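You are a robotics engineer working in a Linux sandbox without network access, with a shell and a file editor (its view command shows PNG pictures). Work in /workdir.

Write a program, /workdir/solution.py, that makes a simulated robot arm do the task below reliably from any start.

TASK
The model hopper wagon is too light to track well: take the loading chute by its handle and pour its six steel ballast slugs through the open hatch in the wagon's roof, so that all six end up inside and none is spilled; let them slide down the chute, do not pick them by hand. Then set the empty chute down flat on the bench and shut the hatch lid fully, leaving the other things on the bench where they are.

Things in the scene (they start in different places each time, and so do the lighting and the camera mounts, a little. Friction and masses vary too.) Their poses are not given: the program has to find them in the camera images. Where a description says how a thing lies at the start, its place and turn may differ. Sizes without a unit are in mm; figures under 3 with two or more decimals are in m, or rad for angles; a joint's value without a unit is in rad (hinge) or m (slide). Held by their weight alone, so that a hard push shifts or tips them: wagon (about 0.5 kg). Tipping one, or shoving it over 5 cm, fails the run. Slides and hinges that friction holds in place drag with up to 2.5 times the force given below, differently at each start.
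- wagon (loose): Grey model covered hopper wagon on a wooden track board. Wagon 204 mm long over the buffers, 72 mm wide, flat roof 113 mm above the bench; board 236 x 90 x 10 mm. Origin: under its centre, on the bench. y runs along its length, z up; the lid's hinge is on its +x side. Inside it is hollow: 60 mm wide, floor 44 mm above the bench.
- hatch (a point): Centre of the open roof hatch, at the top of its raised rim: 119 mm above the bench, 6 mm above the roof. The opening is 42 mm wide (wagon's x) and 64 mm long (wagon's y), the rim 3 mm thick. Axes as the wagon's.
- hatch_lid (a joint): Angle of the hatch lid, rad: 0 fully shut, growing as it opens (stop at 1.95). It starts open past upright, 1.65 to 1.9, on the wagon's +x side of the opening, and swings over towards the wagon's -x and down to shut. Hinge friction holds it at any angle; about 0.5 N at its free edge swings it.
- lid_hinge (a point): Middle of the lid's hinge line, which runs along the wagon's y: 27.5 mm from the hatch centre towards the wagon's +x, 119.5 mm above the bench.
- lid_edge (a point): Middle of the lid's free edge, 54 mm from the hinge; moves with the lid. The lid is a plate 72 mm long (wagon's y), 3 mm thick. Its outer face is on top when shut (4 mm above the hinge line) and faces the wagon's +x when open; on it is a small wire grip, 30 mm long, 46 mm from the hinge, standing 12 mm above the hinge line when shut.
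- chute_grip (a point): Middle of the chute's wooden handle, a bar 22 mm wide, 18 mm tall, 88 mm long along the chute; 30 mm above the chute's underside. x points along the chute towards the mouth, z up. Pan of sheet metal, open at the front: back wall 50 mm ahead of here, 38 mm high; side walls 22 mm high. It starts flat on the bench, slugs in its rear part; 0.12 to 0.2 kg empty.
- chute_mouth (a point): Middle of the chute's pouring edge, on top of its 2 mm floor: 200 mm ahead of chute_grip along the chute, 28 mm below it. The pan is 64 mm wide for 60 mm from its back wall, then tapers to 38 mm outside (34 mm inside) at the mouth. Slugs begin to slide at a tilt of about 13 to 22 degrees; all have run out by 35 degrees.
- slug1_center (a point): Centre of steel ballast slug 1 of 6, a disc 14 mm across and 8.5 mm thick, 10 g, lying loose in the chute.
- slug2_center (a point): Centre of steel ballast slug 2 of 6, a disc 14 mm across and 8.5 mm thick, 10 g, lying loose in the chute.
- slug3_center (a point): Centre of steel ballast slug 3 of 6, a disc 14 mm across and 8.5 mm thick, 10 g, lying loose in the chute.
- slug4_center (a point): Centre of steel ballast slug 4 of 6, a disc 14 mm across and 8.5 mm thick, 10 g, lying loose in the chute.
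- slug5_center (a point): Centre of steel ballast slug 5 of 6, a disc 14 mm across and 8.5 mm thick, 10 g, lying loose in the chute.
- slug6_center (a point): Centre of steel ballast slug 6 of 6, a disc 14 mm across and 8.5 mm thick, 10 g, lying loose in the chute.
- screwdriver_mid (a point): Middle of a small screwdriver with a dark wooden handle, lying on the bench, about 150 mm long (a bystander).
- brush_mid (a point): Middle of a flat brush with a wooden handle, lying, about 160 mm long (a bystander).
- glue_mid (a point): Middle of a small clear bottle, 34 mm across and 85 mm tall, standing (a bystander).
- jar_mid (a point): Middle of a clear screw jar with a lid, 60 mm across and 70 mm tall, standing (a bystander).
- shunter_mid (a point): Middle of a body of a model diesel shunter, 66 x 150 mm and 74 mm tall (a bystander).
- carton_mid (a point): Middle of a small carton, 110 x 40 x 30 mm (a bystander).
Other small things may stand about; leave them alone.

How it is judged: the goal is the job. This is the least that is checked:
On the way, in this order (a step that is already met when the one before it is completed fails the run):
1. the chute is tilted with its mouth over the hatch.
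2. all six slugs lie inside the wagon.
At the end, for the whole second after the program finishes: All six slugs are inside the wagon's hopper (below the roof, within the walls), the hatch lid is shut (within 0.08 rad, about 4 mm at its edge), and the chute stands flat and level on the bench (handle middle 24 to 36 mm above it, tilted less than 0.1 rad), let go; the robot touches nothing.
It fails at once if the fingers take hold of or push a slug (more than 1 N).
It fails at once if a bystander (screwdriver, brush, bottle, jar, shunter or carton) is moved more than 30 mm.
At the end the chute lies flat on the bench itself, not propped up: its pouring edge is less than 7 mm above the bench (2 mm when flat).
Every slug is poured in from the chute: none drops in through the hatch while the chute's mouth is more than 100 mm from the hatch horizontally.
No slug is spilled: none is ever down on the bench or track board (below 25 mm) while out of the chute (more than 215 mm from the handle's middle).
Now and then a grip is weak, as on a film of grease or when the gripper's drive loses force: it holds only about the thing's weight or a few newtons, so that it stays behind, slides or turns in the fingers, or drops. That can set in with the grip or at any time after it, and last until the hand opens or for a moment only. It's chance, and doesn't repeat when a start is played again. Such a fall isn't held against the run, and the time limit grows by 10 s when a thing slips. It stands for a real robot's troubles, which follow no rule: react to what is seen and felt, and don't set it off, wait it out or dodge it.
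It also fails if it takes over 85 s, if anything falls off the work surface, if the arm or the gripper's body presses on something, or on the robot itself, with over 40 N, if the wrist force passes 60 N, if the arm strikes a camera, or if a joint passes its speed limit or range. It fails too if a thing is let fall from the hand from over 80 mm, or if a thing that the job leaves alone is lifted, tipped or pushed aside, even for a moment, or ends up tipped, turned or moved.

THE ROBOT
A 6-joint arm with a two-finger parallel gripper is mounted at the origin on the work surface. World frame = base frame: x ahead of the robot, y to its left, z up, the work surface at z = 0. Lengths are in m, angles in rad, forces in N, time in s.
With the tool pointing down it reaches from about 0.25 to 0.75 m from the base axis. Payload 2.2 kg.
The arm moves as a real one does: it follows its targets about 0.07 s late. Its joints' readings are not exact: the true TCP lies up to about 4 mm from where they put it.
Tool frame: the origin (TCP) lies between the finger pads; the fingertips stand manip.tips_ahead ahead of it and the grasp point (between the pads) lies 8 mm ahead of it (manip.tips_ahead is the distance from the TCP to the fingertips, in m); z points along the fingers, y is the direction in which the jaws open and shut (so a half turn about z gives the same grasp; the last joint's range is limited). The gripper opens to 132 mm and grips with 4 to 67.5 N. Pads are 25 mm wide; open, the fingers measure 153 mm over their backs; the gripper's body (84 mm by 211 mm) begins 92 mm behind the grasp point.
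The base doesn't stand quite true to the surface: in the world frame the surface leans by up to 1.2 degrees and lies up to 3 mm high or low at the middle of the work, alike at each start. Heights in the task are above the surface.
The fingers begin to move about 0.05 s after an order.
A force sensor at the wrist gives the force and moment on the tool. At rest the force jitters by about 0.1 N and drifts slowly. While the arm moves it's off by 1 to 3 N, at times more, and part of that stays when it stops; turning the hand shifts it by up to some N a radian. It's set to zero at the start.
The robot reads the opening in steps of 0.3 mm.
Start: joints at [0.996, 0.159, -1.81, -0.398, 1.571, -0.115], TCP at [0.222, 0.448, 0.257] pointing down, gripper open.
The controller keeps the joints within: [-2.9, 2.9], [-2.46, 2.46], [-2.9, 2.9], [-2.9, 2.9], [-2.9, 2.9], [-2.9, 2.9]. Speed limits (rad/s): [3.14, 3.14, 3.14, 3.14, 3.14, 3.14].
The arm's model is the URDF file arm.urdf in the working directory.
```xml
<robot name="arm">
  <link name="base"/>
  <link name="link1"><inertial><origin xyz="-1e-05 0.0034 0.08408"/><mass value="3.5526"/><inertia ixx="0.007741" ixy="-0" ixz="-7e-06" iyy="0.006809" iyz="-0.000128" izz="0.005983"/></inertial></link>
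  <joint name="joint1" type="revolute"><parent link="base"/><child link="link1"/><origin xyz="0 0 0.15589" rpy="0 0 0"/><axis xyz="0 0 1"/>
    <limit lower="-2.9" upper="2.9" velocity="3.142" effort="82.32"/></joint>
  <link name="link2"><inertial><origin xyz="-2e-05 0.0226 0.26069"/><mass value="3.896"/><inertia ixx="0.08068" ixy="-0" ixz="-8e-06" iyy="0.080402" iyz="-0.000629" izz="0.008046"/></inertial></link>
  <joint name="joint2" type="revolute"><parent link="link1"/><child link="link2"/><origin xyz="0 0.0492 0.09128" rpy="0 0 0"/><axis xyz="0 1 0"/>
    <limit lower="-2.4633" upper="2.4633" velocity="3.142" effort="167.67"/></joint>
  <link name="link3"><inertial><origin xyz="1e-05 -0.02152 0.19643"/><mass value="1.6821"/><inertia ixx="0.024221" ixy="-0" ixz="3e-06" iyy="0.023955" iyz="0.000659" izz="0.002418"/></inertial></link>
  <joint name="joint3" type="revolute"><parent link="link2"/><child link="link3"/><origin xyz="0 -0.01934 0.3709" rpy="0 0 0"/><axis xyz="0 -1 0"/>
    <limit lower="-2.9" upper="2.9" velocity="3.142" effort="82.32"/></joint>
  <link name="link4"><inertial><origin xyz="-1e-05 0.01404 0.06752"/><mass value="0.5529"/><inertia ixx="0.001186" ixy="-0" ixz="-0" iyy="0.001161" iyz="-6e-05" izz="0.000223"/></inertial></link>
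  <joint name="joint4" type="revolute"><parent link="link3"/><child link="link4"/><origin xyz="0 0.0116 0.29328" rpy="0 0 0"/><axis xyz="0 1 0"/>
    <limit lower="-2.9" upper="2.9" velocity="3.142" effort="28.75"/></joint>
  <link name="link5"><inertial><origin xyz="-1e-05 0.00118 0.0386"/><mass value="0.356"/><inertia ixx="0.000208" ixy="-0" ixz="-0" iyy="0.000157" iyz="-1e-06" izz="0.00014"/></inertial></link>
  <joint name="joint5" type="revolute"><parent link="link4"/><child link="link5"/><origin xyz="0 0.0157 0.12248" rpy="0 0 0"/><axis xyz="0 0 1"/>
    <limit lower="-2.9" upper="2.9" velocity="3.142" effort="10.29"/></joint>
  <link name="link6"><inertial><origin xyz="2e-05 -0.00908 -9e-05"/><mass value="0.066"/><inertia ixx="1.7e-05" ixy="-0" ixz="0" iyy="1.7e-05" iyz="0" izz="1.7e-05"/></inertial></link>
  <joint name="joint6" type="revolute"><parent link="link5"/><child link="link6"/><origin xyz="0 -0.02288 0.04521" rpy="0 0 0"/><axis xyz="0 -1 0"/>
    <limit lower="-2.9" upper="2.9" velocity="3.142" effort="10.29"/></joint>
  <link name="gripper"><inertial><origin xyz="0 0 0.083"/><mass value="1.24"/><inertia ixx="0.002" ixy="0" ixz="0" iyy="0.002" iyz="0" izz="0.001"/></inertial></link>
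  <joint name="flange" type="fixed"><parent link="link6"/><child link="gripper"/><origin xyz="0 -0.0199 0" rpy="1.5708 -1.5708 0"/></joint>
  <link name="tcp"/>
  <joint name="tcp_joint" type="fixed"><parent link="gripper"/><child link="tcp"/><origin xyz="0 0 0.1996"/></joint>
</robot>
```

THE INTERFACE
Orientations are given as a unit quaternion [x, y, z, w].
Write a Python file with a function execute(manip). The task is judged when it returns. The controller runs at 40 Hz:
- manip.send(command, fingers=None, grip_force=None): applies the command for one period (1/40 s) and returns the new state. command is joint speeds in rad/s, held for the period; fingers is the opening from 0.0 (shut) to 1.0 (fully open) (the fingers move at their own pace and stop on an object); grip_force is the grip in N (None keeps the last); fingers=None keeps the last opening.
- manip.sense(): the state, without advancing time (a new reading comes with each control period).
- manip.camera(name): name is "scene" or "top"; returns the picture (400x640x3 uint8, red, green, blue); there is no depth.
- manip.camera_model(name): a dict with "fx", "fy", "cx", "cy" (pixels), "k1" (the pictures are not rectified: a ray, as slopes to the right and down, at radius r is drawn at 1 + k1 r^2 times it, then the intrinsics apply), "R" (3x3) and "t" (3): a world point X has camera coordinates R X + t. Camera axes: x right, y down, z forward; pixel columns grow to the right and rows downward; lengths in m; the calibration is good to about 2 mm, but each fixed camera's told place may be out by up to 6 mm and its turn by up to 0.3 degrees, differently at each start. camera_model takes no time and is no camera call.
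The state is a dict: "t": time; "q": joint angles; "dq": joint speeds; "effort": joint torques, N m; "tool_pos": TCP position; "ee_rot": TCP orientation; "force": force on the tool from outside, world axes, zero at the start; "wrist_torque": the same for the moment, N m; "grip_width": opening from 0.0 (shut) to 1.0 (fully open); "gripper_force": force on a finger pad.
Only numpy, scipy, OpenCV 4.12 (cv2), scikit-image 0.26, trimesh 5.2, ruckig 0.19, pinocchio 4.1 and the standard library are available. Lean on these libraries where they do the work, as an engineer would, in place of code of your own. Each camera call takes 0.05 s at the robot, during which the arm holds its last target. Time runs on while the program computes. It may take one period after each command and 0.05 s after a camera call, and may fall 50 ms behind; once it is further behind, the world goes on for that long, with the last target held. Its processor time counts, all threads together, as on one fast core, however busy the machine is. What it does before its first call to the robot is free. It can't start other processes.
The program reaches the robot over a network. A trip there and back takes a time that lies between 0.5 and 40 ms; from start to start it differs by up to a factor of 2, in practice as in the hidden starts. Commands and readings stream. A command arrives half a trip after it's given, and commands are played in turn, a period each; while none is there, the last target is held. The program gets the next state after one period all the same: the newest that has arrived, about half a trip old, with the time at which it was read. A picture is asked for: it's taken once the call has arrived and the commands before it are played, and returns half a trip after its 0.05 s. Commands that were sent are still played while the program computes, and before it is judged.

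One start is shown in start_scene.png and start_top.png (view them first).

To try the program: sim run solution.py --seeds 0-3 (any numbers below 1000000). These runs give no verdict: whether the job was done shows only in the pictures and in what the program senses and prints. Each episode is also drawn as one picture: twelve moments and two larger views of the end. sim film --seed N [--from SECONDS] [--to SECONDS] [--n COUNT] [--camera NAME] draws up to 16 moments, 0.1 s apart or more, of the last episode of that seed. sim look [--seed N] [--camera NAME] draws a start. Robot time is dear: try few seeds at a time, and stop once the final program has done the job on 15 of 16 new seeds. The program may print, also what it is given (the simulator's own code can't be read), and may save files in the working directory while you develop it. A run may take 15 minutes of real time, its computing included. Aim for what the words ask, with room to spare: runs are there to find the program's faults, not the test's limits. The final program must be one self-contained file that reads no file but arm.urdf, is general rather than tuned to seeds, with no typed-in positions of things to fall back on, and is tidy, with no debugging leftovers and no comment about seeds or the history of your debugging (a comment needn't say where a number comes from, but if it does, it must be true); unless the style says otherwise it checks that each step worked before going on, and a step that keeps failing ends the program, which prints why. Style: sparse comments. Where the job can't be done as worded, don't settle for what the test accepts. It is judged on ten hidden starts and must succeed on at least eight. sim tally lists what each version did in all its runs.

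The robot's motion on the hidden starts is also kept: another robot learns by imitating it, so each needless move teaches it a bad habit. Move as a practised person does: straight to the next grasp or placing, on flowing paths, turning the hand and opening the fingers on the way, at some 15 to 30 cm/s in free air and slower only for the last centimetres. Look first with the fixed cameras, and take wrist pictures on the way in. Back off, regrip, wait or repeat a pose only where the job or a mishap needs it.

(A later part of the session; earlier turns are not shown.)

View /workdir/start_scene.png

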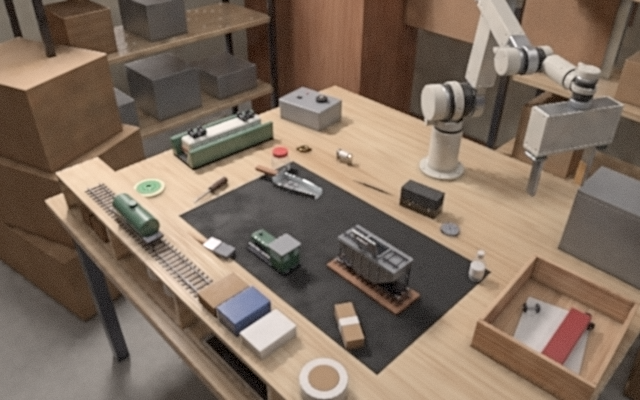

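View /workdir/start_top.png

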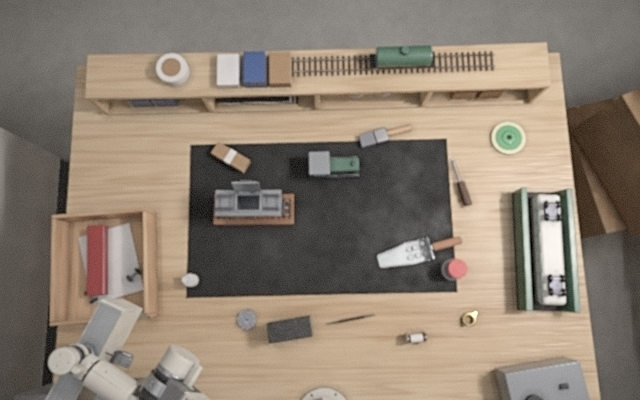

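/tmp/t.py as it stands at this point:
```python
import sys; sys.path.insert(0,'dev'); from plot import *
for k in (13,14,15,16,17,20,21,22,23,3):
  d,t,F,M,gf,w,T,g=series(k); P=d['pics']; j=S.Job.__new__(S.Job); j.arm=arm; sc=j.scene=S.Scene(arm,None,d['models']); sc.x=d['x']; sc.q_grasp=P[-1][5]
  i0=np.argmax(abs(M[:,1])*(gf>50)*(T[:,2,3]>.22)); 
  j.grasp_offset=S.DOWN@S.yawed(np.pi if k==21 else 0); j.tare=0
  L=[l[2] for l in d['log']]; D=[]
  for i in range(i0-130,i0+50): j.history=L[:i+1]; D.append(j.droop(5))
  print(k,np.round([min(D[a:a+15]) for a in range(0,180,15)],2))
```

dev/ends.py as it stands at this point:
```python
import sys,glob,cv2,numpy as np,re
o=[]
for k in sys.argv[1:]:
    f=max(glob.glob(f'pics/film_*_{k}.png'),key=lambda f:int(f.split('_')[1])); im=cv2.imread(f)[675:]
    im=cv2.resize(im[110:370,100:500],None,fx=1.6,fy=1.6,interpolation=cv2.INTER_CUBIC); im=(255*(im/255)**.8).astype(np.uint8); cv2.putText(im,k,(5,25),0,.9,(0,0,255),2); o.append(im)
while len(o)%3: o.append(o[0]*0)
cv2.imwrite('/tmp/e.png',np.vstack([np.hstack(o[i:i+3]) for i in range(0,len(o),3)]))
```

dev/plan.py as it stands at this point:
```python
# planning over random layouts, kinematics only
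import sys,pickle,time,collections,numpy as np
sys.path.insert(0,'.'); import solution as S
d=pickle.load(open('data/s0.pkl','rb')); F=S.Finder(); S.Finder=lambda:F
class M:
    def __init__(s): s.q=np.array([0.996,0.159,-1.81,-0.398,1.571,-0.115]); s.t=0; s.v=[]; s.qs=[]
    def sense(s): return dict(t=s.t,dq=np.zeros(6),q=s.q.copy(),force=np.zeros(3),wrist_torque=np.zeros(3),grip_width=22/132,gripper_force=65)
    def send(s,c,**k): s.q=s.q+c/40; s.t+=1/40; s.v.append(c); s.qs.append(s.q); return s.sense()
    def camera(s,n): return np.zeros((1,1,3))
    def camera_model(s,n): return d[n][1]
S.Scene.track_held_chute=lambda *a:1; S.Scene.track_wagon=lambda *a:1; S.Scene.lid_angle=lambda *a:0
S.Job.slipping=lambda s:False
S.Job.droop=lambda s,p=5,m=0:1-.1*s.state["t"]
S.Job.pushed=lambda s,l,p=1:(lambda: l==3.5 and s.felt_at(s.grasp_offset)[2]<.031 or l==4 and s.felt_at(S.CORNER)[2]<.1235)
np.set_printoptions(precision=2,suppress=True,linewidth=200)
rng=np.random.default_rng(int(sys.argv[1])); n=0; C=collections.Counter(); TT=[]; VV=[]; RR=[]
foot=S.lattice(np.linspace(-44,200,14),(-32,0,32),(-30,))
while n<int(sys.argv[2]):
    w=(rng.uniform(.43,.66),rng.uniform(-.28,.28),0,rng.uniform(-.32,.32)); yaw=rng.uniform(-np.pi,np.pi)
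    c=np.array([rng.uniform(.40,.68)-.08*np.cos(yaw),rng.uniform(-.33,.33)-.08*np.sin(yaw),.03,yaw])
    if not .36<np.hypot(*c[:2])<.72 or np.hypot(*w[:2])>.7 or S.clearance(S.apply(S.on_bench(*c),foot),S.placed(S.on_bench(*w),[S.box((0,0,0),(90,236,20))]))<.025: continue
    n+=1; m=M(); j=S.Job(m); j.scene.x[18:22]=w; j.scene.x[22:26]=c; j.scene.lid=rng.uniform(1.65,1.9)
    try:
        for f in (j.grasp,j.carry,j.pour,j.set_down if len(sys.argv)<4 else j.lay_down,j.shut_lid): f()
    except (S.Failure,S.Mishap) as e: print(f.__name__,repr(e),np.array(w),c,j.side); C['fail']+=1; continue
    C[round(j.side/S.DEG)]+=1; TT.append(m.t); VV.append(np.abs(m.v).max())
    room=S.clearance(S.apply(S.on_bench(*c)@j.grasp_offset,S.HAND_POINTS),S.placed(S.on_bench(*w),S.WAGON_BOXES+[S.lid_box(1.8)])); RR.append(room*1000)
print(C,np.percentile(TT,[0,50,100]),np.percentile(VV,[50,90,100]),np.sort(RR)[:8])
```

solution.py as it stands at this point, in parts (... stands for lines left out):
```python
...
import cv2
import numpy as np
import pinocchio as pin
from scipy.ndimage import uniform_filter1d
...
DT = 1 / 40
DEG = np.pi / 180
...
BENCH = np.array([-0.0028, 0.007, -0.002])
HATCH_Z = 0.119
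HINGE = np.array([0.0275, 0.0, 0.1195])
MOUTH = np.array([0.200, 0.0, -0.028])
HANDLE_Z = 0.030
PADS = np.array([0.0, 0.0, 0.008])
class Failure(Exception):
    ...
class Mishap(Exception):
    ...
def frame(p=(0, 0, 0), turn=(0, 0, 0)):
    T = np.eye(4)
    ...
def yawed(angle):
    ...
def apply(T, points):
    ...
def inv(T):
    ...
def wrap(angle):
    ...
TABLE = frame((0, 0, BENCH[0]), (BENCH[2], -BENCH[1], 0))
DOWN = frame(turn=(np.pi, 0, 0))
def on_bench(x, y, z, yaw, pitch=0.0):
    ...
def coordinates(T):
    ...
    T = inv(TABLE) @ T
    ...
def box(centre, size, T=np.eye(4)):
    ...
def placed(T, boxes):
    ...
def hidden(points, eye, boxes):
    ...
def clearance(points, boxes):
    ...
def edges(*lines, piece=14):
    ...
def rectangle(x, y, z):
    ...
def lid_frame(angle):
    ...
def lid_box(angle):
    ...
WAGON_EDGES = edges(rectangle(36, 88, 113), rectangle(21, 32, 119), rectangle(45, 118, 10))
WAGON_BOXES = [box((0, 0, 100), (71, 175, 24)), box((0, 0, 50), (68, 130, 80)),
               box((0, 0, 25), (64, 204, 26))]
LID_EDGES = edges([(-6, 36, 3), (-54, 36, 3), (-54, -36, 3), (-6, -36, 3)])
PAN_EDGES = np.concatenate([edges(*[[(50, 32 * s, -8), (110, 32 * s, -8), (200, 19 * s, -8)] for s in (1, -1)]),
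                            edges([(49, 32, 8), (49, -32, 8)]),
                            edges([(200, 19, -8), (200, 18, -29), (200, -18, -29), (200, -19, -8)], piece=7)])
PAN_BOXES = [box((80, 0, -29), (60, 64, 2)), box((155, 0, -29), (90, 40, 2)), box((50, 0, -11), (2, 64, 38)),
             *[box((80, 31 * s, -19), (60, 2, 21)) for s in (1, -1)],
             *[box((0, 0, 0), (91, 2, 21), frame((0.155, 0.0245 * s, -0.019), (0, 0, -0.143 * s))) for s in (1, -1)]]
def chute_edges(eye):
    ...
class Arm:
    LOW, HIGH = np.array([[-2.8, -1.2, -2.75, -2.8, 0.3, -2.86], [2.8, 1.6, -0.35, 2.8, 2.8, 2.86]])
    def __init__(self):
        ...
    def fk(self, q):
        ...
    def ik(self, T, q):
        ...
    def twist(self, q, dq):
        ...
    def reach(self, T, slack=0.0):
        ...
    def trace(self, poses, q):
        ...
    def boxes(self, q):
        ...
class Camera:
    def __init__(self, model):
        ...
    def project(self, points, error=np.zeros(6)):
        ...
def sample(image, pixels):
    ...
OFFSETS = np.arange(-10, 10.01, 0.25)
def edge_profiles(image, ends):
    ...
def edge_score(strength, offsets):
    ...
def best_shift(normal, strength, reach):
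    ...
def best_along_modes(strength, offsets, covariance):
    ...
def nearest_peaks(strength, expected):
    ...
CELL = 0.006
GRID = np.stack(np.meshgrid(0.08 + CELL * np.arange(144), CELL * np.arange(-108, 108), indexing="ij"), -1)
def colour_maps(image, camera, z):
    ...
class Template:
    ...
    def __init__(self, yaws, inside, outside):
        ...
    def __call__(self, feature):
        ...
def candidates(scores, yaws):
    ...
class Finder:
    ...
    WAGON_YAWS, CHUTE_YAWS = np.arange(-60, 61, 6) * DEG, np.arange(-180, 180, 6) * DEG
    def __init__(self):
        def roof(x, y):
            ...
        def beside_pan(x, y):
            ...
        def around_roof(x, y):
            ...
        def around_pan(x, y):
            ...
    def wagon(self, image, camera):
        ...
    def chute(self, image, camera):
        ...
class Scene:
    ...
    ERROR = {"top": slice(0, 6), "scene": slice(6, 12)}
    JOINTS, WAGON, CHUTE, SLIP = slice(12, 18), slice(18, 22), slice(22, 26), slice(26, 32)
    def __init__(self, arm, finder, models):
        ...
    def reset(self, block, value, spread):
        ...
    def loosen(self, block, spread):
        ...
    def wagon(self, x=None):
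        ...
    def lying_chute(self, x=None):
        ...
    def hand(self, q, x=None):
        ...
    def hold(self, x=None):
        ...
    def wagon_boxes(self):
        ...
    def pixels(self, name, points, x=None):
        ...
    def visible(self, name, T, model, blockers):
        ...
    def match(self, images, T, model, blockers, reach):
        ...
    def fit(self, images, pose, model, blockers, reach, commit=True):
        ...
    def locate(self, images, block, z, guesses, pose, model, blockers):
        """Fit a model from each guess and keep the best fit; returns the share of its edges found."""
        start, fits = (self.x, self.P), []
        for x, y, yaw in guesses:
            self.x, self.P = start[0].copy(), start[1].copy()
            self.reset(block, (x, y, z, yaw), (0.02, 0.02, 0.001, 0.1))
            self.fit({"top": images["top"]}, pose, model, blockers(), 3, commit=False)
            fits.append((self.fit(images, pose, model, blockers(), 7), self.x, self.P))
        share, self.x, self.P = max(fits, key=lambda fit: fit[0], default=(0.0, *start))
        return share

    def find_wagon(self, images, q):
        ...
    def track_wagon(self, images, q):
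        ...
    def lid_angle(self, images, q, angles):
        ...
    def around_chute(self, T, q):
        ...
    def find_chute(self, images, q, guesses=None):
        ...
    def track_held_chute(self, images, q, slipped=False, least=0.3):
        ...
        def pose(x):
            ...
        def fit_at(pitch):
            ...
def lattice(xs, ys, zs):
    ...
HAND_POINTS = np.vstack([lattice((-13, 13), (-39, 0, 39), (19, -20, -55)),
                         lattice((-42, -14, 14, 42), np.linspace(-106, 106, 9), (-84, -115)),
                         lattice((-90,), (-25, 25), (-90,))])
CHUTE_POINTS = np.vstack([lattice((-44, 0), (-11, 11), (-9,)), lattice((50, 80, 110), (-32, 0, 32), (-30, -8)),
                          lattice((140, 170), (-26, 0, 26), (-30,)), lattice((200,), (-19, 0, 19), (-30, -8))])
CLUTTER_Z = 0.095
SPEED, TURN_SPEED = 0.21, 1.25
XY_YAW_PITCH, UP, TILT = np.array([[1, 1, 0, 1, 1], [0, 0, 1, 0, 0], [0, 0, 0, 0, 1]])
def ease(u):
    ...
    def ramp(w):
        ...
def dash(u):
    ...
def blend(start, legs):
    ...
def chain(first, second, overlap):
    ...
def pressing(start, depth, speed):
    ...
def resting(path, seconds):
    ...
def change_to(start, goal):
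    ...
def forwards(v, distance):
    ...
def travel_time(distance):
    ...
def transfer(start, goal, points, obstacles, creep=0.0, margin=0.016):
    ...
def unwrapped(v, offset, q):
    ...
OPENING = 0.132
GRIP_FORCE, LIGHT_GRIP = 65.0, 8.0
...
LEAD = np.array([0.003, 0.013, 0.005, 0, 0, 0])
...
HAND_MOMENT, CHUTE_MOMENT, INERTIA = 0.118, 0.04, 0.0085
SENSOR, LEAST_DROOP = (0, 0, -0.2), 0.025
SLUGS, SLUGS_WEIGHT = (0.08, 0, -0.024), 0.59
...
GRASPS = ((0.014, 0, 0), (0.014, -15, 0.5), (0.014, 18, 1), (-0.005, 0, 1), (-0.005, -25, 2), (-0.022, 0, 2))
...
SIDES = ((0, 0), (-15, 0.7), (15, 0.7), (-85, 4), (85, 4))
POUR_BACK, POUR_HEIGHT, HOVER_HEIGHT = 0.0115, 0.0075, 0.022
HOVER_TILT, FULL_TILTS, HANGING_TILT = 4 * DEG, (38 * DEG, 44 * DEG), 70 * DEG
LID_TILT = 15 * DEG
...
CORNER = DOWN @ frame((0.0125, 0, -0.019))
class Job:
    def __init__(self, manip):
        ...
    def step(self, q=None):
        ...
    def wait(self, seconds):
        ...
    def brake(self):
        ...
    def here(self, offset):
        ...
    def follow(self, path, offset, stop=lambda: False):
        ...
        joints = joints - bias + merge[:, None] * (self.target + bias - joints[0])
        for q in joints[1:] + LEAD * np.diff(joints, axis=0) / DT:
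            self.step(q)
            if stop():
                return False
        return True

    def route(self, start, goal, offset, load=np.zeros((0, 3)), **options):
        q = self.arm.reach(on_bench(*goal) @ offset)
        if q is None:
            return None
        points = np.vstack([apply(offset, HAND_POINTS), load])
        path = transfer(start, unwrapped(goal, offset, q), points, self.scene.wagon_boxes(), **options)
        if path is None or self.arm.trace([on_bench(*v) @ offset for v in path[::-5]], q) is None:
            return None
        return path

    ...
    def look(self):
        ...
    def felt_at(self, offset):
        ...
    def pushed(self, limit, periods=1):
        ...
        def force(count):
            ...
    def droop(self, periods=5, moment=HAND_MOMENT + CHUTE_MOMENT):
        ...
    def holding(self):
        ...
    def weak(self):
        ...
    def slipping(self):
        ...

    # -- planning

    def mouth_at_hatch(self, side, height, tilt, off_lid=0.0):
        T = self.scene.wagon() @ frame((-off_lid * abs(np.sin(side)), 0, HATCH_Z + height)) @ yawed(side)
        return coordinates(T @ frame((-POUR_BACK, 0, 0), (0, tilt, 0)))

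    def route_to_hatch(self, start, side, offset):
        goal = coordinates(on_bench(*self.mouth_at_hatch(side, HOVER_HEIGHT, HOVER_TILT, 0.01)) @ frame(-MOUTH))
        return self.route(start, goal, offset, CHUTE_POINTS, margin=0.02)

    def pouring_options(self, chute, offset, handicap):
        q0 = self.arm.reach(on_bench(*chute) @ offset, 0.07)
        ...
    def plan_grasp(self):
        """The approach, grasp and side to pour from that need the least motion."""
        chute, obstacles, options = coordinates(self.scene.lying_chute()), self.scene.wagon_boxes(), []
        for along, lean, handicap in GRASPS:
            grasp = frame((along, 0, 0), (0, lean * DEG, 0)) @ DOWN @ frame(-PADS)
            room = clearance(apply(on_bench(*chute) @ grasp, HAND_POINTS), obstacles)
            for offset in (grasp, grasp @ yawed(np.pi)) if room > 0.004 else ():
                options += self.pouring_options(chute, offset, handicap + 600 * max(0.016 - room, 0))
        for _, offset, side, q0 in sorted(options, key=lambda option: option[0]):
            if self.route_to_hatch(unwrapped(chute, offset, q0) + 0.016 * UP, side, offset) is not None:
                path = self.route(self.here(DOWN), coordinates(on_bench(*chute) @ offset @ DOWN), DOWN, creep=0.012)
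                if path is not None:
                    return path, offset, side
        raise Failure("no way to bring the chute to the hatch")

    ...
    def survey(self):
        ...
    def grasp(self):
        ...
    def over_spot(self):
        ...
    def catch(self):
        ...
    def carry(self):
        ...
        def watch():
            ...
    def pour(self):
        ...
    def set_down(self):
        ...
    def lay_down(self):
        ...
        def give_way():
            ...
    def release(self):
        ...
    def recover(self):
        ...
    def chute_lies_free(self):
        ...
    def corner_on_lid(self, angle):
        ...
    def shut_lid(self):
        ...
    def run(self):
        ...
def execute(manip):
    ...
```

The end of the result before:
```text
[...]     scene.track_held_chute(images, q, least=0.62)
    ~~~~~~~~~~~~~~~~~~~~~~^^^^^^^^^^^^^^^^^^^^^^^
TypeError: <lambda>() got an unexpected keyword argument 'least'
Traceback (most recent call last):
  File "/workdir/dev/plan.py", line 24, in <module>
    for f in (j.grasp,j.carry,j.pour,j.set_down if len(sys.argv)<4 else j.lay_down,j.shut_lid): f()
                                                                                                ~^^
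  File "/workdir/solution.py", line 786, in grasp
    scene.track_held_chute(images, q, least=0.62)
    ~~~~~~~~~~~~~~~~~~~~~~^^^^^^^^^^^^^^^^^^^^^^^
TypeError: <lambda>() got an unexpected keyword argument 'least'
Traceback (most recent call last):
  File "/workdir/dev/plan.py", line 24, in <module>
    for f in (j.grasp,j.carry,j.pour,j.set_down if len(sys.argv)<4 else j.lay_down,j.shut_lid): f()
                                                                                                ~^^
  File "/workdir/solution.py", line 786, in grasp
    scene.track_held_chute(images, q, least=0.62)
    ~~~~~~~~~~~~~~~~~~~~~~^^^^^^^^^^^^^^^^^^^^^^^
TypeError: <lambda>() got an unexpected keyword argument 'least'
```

```bash
cd /workdir; sed -i 's/track_held_chute=lambda \*a:1/track_held_chute=lambda *a,**k:1/' dev/plan.py; export OMP_NUM_THREADS=1; (for i in 6 7; do python dev/plan.py $i 150 & done; python dev/plan.py 4 80 lay; wait); mkdir -p data/looks; time (seq 300 359 | while read s; do f=$(sim look --seed $s --camera top | awk '{print $2}'); mv $f data/looks/$s.png; done)
cat > /tmp/t.py <<'E'
import sys,pickle,glob,cv2,numpy as np
sys.path.insert(0,'.'); import solution as S
d=pickle.load(open('data/s0.pkl','rb')); c=S.Camera(d['top'][1]); F=S.Finder(); o=[]
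for f in sorted(glob.glob('data/looks/*.png')):
    im=cv2.imread(f); rgb=im[:,:,::-1].astype(np.float32); W=F.wagon(rgb,c); C=F.chute(rgb,c)
    for i,(x,y,a) in enumerate(W): cv2.polylines(im,[c.project(S.apply(S.on_bench(x,y,0,a),np.array(S.rectangle(36,88,113))/1000)).round().astype(np.int32)],False,(0,255,0) if i==0 else (0,0,255))
    for i,(x,y,a) in enumerate(C): cv2.polylines(im,[c.project(S.apply(S.on_bench(x,y,.03,a),[[-.044,0,0],[.2,0,0],[.17,.02,0]])).round().astype(np.int32)],False,(0,255,0) if i==0 else (0,0,255))
    o.append(im[110:330,150:490]); print(f[-7:-4],len(W),len(C),end='; ')
cv2.imwrite('/tmp/z.png',np.vstack([np.hstack(o[i:i+6]) for i in range(0,60,6)]))
E
python /tmp/t.py
```

View /tmp/z.png

```text
Counter({0: 69, -15: 4, 15: 4, 85: 2, -85: 1}) [14.38 20.99 25.2 ] [1.8  2.31 2.4 ] [10.   14.41 14.98 15.   15.85 16.83 17.3  17.74]
grasp Failure('no way to bring the chute to the hatch') [0.52 0.2  0.   0.29] [0.67 0.25 0.03 1.98] None
Counter({0: 124, -15: 9, 15: 7, 85: 5, -85: 4, 'fail': 1}) [15.03 18.65 23.12] [1.66 2.04 2.4 ] [10.   14.15 16.21 16.35 17.98 18.16 19.31 19.55]
carry Mishap('no path to the hatch with this grip') [ 0.64 -0.1   0.   -0.14] [ 0.62 -0.3   0.03  2.76] 0.2617993877991494
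Counter({0: 129, -15: 7, 15: 5, 85: 5, -85: 3, 'fail': 1}) [14.93 18.7  22.92] [1.67 2.05 2.31] [ 8.92 10.   11.78 14.22 14.77 15.99 17.55 18.17]
300 1 1; 301 3 2; 302 3 3; 303 1 1; 304 1 1; 305 3 1; 306 1 1; 307 1 3; 308 3 1; 309 1 1; 310 1 2; 311 1 1; 312 2 1; 313 3 3; 314 2 1; 315 2 1; 316 1 1; 317 1 1; 318 1 1; 319 1 1; 320 1 2; 321 1 1; 322 1 2; 323 3 1; 324 1 1; 325 1 1; 326 3 1; 327 2 1; 328 3 2; 329 3 1; 330 3 2; 331 1 1; 332 1 1; 333 1 1; 334 1 1; 335 1 1; 336 2 2; 337 1 3; 338 1 1; 339 1 2; 340 1 1; 341 3 1; 342 3 1; 343 1 1; 344 1 1; 345 1 3; 346 3 1; 347 3 1; 348 1 1; 349 3 1; 350 3 3; 351 1 1; 352 3 1; 353 3 1; 354 2 1; 355 1 1; 356 1 1; 357 1 3; 358 1 2; 359 1 1; 

real	8m7.617s
user	0m5.869s
sys	0m2.174s
```

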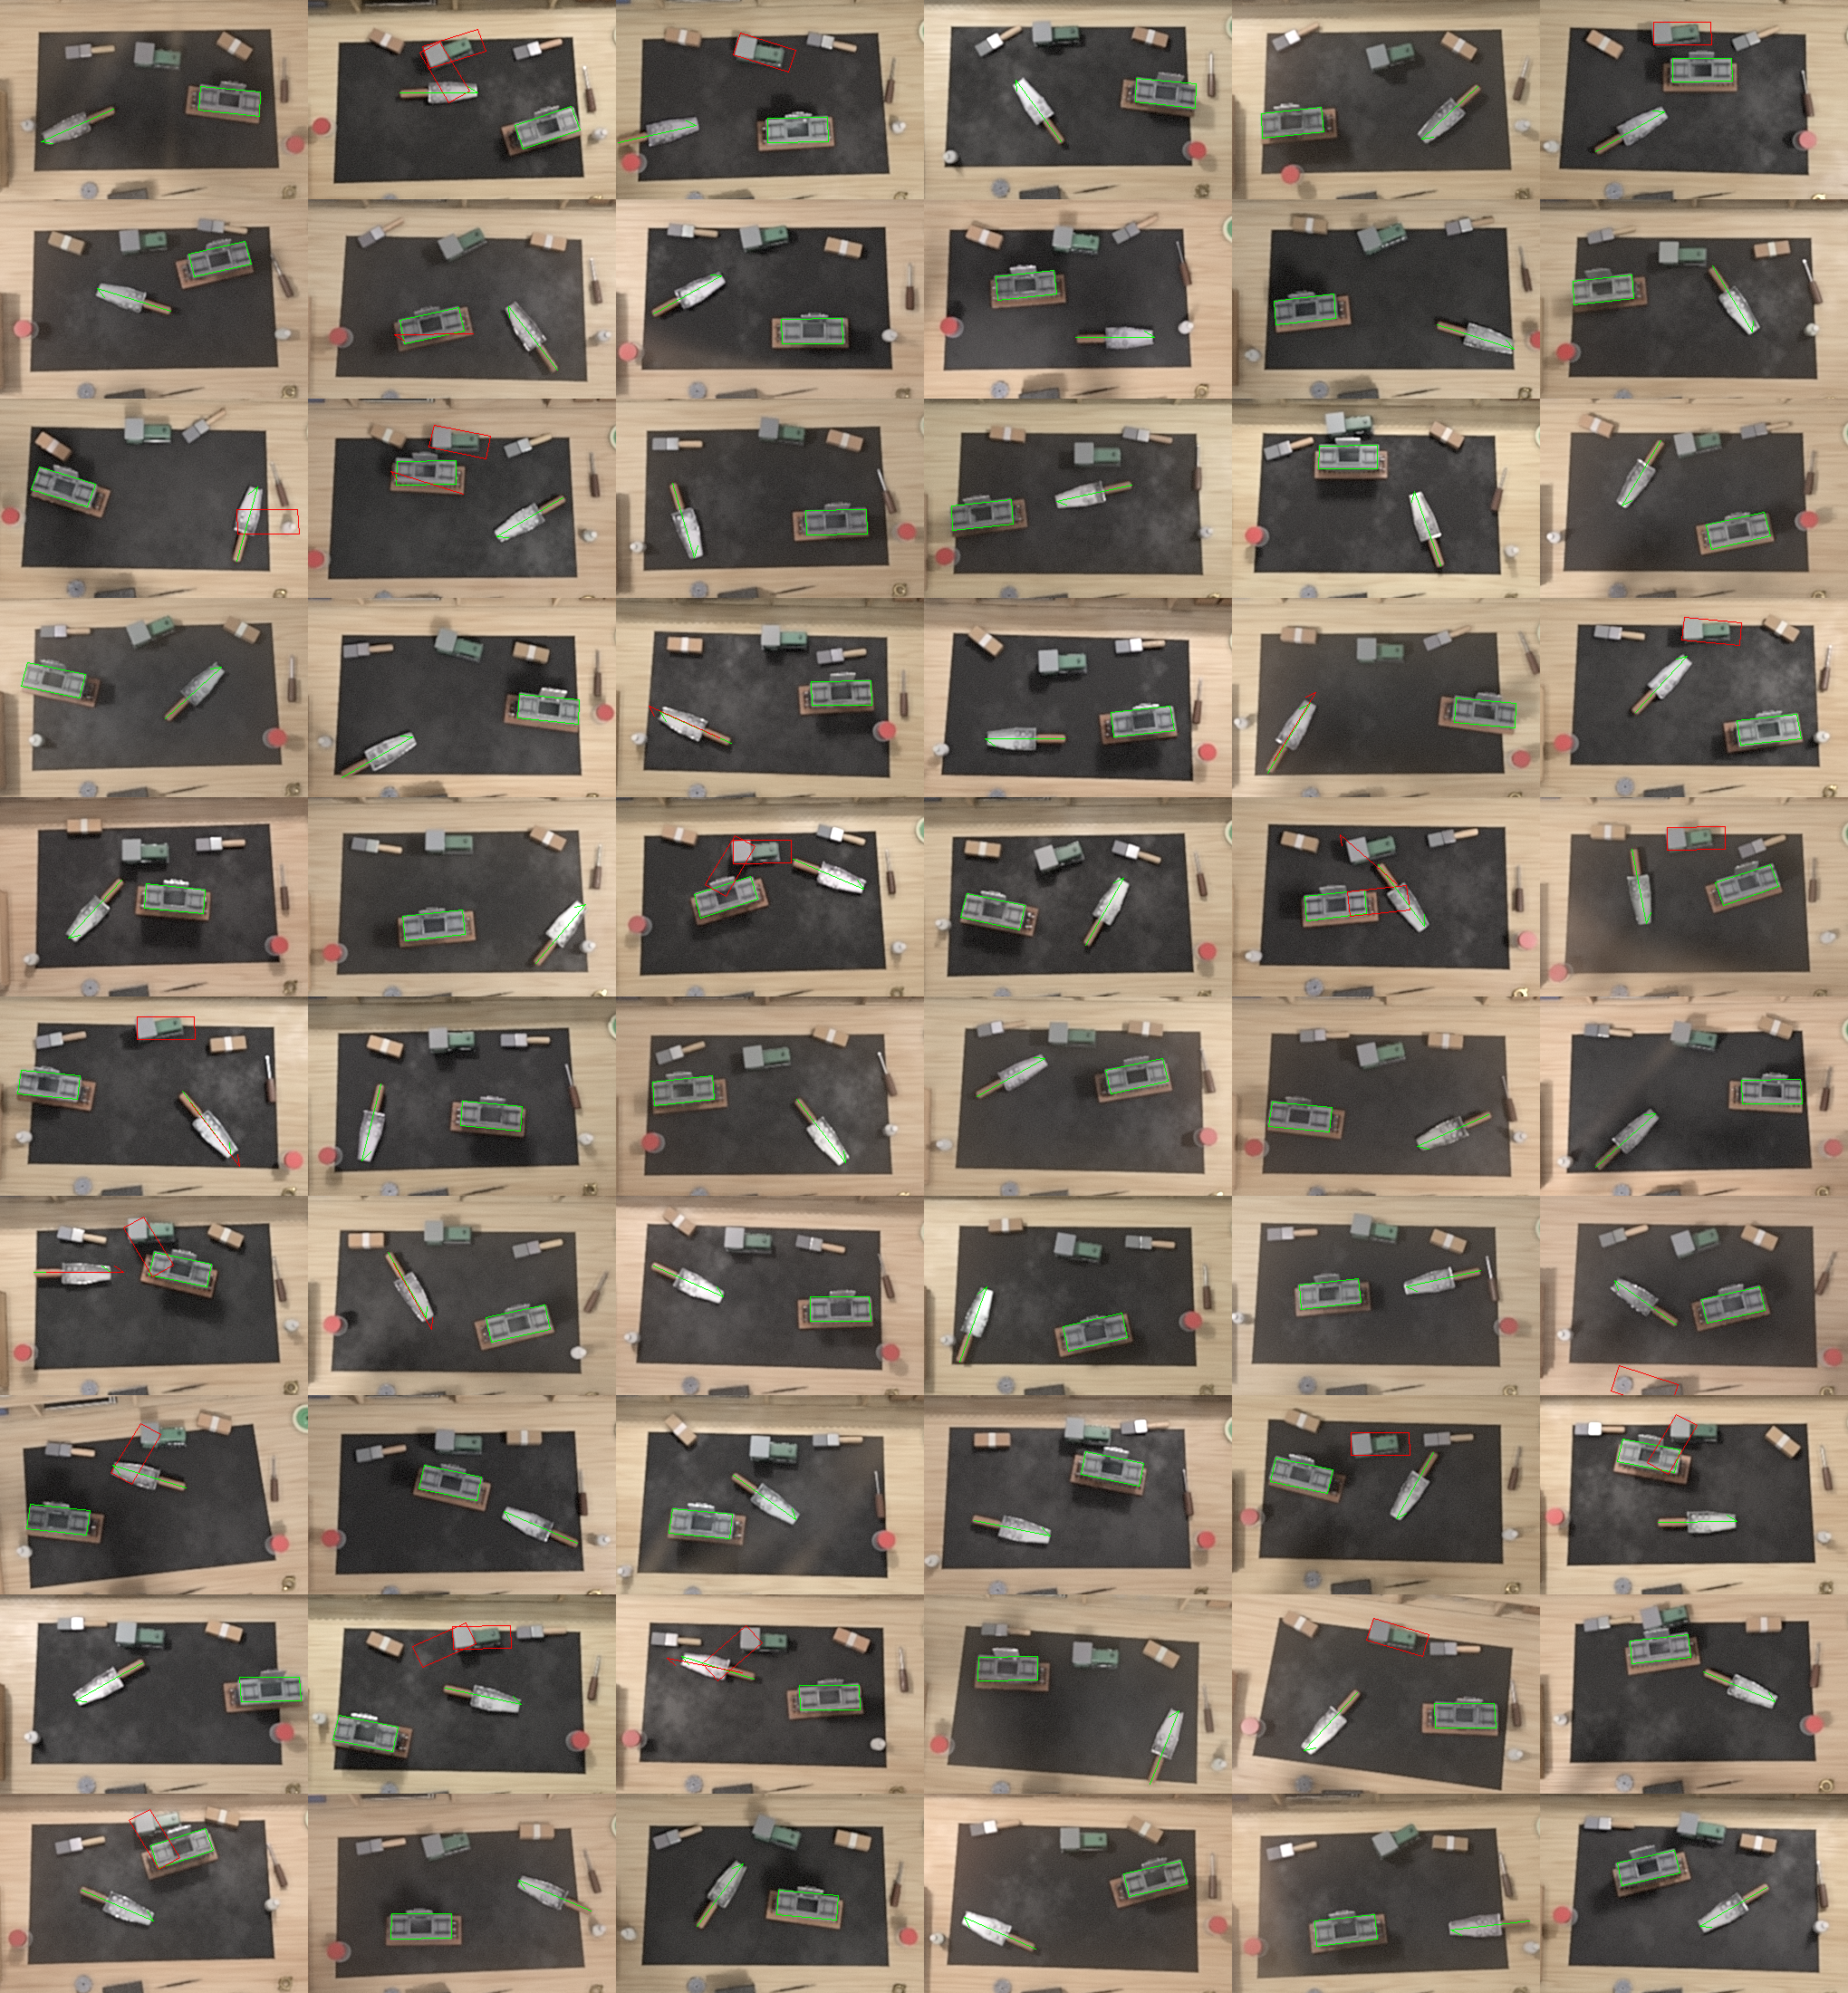

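```bash
cd /workdir; cat > /tmp/t.py <<'E'
import sys; sys.argv=['',7,150]; src=open('dev/plan.py').read()
src=src.replace("except (S.Failure,S.Mishap) as e:","except S.Mishap as e: break\n    except S.Failure as e:").split("print(C,")[0]
exec(src)
print(n,w,c,j.side)
m=M(); j=S.Job(m); j.scene.x[18:22]=w; j.scene.x[22:26]=c; j.grasp(); off=S.inv(j.scene.hold()); v=j.here(off)+.016*S.UP
for p in (0,-.026):
  st=v+p*S.TILT
  goal=S.coordinates(S.on_bench(*j.mouth_at_hatch(j.side,S.HOVER_HEIGHT,S.HOVER_TILT,.01))@S.frame(-S.MOUTH)); q=j.arm.reach(S.on_bench(*goal)@off); print(j.target,q)
  path=S.transfer(st,S.unwrapped(goal,off,q),np.vstack([S.apply(off,S.HAND_POINTS),S.CHUTE_POINTS]),j.scene.wagon_boxes(),margin=.02); print(None if path is None else (path[:,2].max(),j.arm.trace([S.on_bench(*v)@off for v in path[::-5]],q)))
E
sed -i 's/^for i in.*//' /tmp/t.py; OMP_NUM_THREADS=1 python /tmp/t.py | tail -50
```

```text
60 (0.6362290839041131, -0.10261499933995247, 0, -0.1405543643538691) [ 0.62 -0.3   0.03  2.76] 0.2617993877991494
[-0.51  1.21 -0.52  0.26  1.52 -0.12] [-0.56  0.1  -2.48 -1.31  1.8   2.5 ]
(np.float64(0.18288308815610016), array([[-0.56,  0.1 , -2.48, -1.31,  1.8 ,  2.5 ],
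       [-0.56,  0.1 , -2.48, -1.31,  1.8 ,  2.49],
       [-0.57,  0.1 , -2.47, -1.29,  1.81,  2.46],
       [-0.58,  0.11, -2.44, -1.25,  1.83,  2.38],
       [-0.61,  0.13, -2.39, -1.18,  1.87,  2.24],
       [-0.63,  0.16, -2.3 , -1.06,  1.91,  2.05],
       [-0.65,  0.2 , -2.18, -0.9 ,  1.94,  1.82],
       [-0.66,  0.26, -2.03, -0.73,  1.96,  1.59],
       [-0.67,  0.32, -1.87, -0.55,  1.96,  1.37],
       [-0.66,  0.4 , -1.7 , -0.38,  1.94,  1.15],
       [-0.65,  0.49, -1.52, -0.21,  1.91,  0.95],
       [-0.63,  0.58, -1.33, -0.05,  1.86,  0.76],
       [-0.61,  0.68, -1.12,  0.11,  1.81,  0.58],
       [-0.59,  0.79, -0.9 ,  0.26,  1.75,  0.4 ],
       [-0.56,  0.9 , -0.66,  0.41,  1.68,  0.24],
       [-0.54,  1.03, -0.4 ,  0.56,  1.62,  0.09],
       [-0.53,  1.18, -0.09,  0.73,  1.57, -0.01],
       [-0.52,  1.21, -0.11,  0.67,  1.54, -0.08],
       [-0.51,  1.18, -0.28,  0.53,  1.52, -0.11],
       [-0.51,  1.18, -0.4 ,  0.41,  1.52, -0.12],
       [-0.51,  1.19, -0.48,  0.33,  1.52, -0.12],
       [-0.51,  1.2 , -0.49,  0.3 ,  1.52, -0.12]]))
[-0.51  1.21 -0.52  0.26  1.52 -0.12] [-0.56  0.1  -2.48 -1.31  1.8   2.5 ]
(np.float64(0.18288308815610016), None)
```

```bash
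cd /workdir; python - <<'E'
s=open('solution.py').read()
def r(a,b):
    global s
    assert a in s,a
    s=s.replace(a,b)
r("load=np.zeros((0, 3)), **options):","load=np.zeros((0, 3)), elbow=0.0, **options):")
r('''        if path is None or self.arm.trace([on_bench(*v) @ offset for v in path[::-5]], q) is None:
            return None
        return path
''','''        joints = None if path is None else self.arm.trace([on_bench(*v) @ offset for v in path[::-5]], q)
        return None if joints is None or joints[:, 2].max() > -elbow else path
''')
r("def route_to_hatch(self, start, side, offset):","def route_to_hatch(self, start, side, offset, elbow=0.0):")
r("CHUTE_POINTS, margin=0.02)\n\n    def pouring","CHUTE_POINTS, elbow, margin=0.02)\n\n    def pouring")
r("+ 0.016 * UP, side, offset) is not None","+ 0.016 * UP, side, offset, elbow=0.4) is not None")
r('''            fits.append((self.fit(images, pose, model, blockers(), 7), self.x, self.P))
''','''            fits.append((self.fit(images, pose, model, blockers(), 7) - 0.08 * len(fits), self.x, self.P))
''')
r("Fit a model from each guess and keep the best fit;","Fit a model from each guess, likeliest first, and keep the best;")
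open('solution.py','w').write(s)
E
awk 'length>120{print FNR": "length}' solution.py; export OMP_NUM_THREADS=1; (for i in 7 9 10; do python dev/plan.py $i 150 & done; wait); sim run solution.py --seeds 100-107; python dev/ends.py 100 101 102 103 104 105 106 107
```

View /tmp/e.png

```text
grasp Failure('no way to bring the chute to the hatch') [ 0.48 -0.06  0.   -0.09] [ 0.62 -0.08  0.03 -1.66] None
Counter({0: 118, 15: 11, -15: 10, 85: 6, -85: 4, 'fail': 1}) [15.35 18.8  23.82] [1.66 2.03 2.28] [10.   10.   11.95 15.05 15.94 16.68 18.93 19.52]
Counter({0: 129, -15: 7, 85: 6, 15: 5, -85: 3}) [14.93 18.64 22.92] [1.67 2.05 2.31] [ 8.92 10.   10.98 11.78 14.22 14.77 15.99 17.55]
Counter({0: 129, 15: 9, -15: 7, 85: 4, -85: 1}) [15.03 18.65 22.62] [1.71 2.02 2.28] [13.28 13.45 16.57 18.59 18.68 18.79 19.13 21.1 ]
seed 100: ran (23.35 s, 0.36 s of it while the program computed)
  peaks (forces smoothed over 0.04 s; joint_speed as a share of its limit): {'wrist_N': 6.69, 'joint_speed': 0.65}
  printed:
    Chute set down and lid shut; slugs poured.
seed 101: ran (19.7 s, 0.21 s of it while the program computed)
  peaks (forces smoothed over 0.04 s; joint_speed as a share of its limit): {'wrist_N': 7.94, 'joint_speed': 0.59}
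  printed:
    Chute set down and lid shut; slugs poured.
seed 102: ran (21.42 s, 0.2 s of it while the program computed)
  peaks (forces smoothed over 0.04 s; joint_speed as a share of its limit): {'wrist_N': 7.57, 'joint_speed': 0.67}
  printed:
    Chute set down and lid shut; slugs poured.
seed 103: ran (22.29 s, 0.19 s of it while the program computed)
  peaks (forces smoothed over 0.04 s; joint_speed as a share of its limit): {'wrist_N': 6.77, 'joint_speed': 0.48}
  printed:
    Chute set down and lid shut; slugs poured.
seed 104: ran (22.51 s, 0.17 s of it while the program computed)
  peaks (forces smoothed over 0.04 s; joint_speed as a share of its limit): {'wrist_N': 6.07, 'joint_speed': 0.64}
  printed:
    Chute set down and lid shut; slugs poured.
seed 105: ran (24.01 s, 0.17 s of it while the program computed)
  peaks (forces smoothed over 0.04 s; joint_speed as a share of its limit): {'wrist_N': 8.56, 'joint_speed': 0.62}
  printed:
    Chute set down and lid shut; slugs poured.
seed 106: ran (23.16 s, 0.18 s of it while the program computed)
  peaks (forces smoothed over 0.04 s; joint_speed as a share of its limit): {'wrist_N': 6.4, 'joint_speed': 0.51}
  printed:
    Mishap at 4.0 s: the chute slipped as it was lifted.
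    Mishap at 5.3 s: the chute slipped as it was lifted.
    Chute set down and lid shut; slugs poured.
seed 107: ran (19.68 s, 0.19 s of it while the program computed)
  peaks (forces smoothed over 0.04 s; joint_speed as a share of its limit): {'wrist_N': 8.83, 'joint_speed': 0.49}
  printed:
    Chute set down and lid shut; slugs poured.
seed 100 drawn, picture: /workdir/pics/film_58_100.png
seed 101 drawn, picture: /workdir/pics/film_58_101.png
seed 102 drawn, picture: /workdir/pics/film_58_102.png
seed 103 drawn, picture: /workdir/pics/film_58_103.png
seed 104 drawn, picture: /workdir/pics/film_58_104.png
seed 105 drawn, picture: /workdir/pics/film_58_105.png
seed 106 drawn, picture: /workdir/pics/film_58_106.png
seed 107 drawn, picture: /workdir/pics/film_58_107.png
8 run
```

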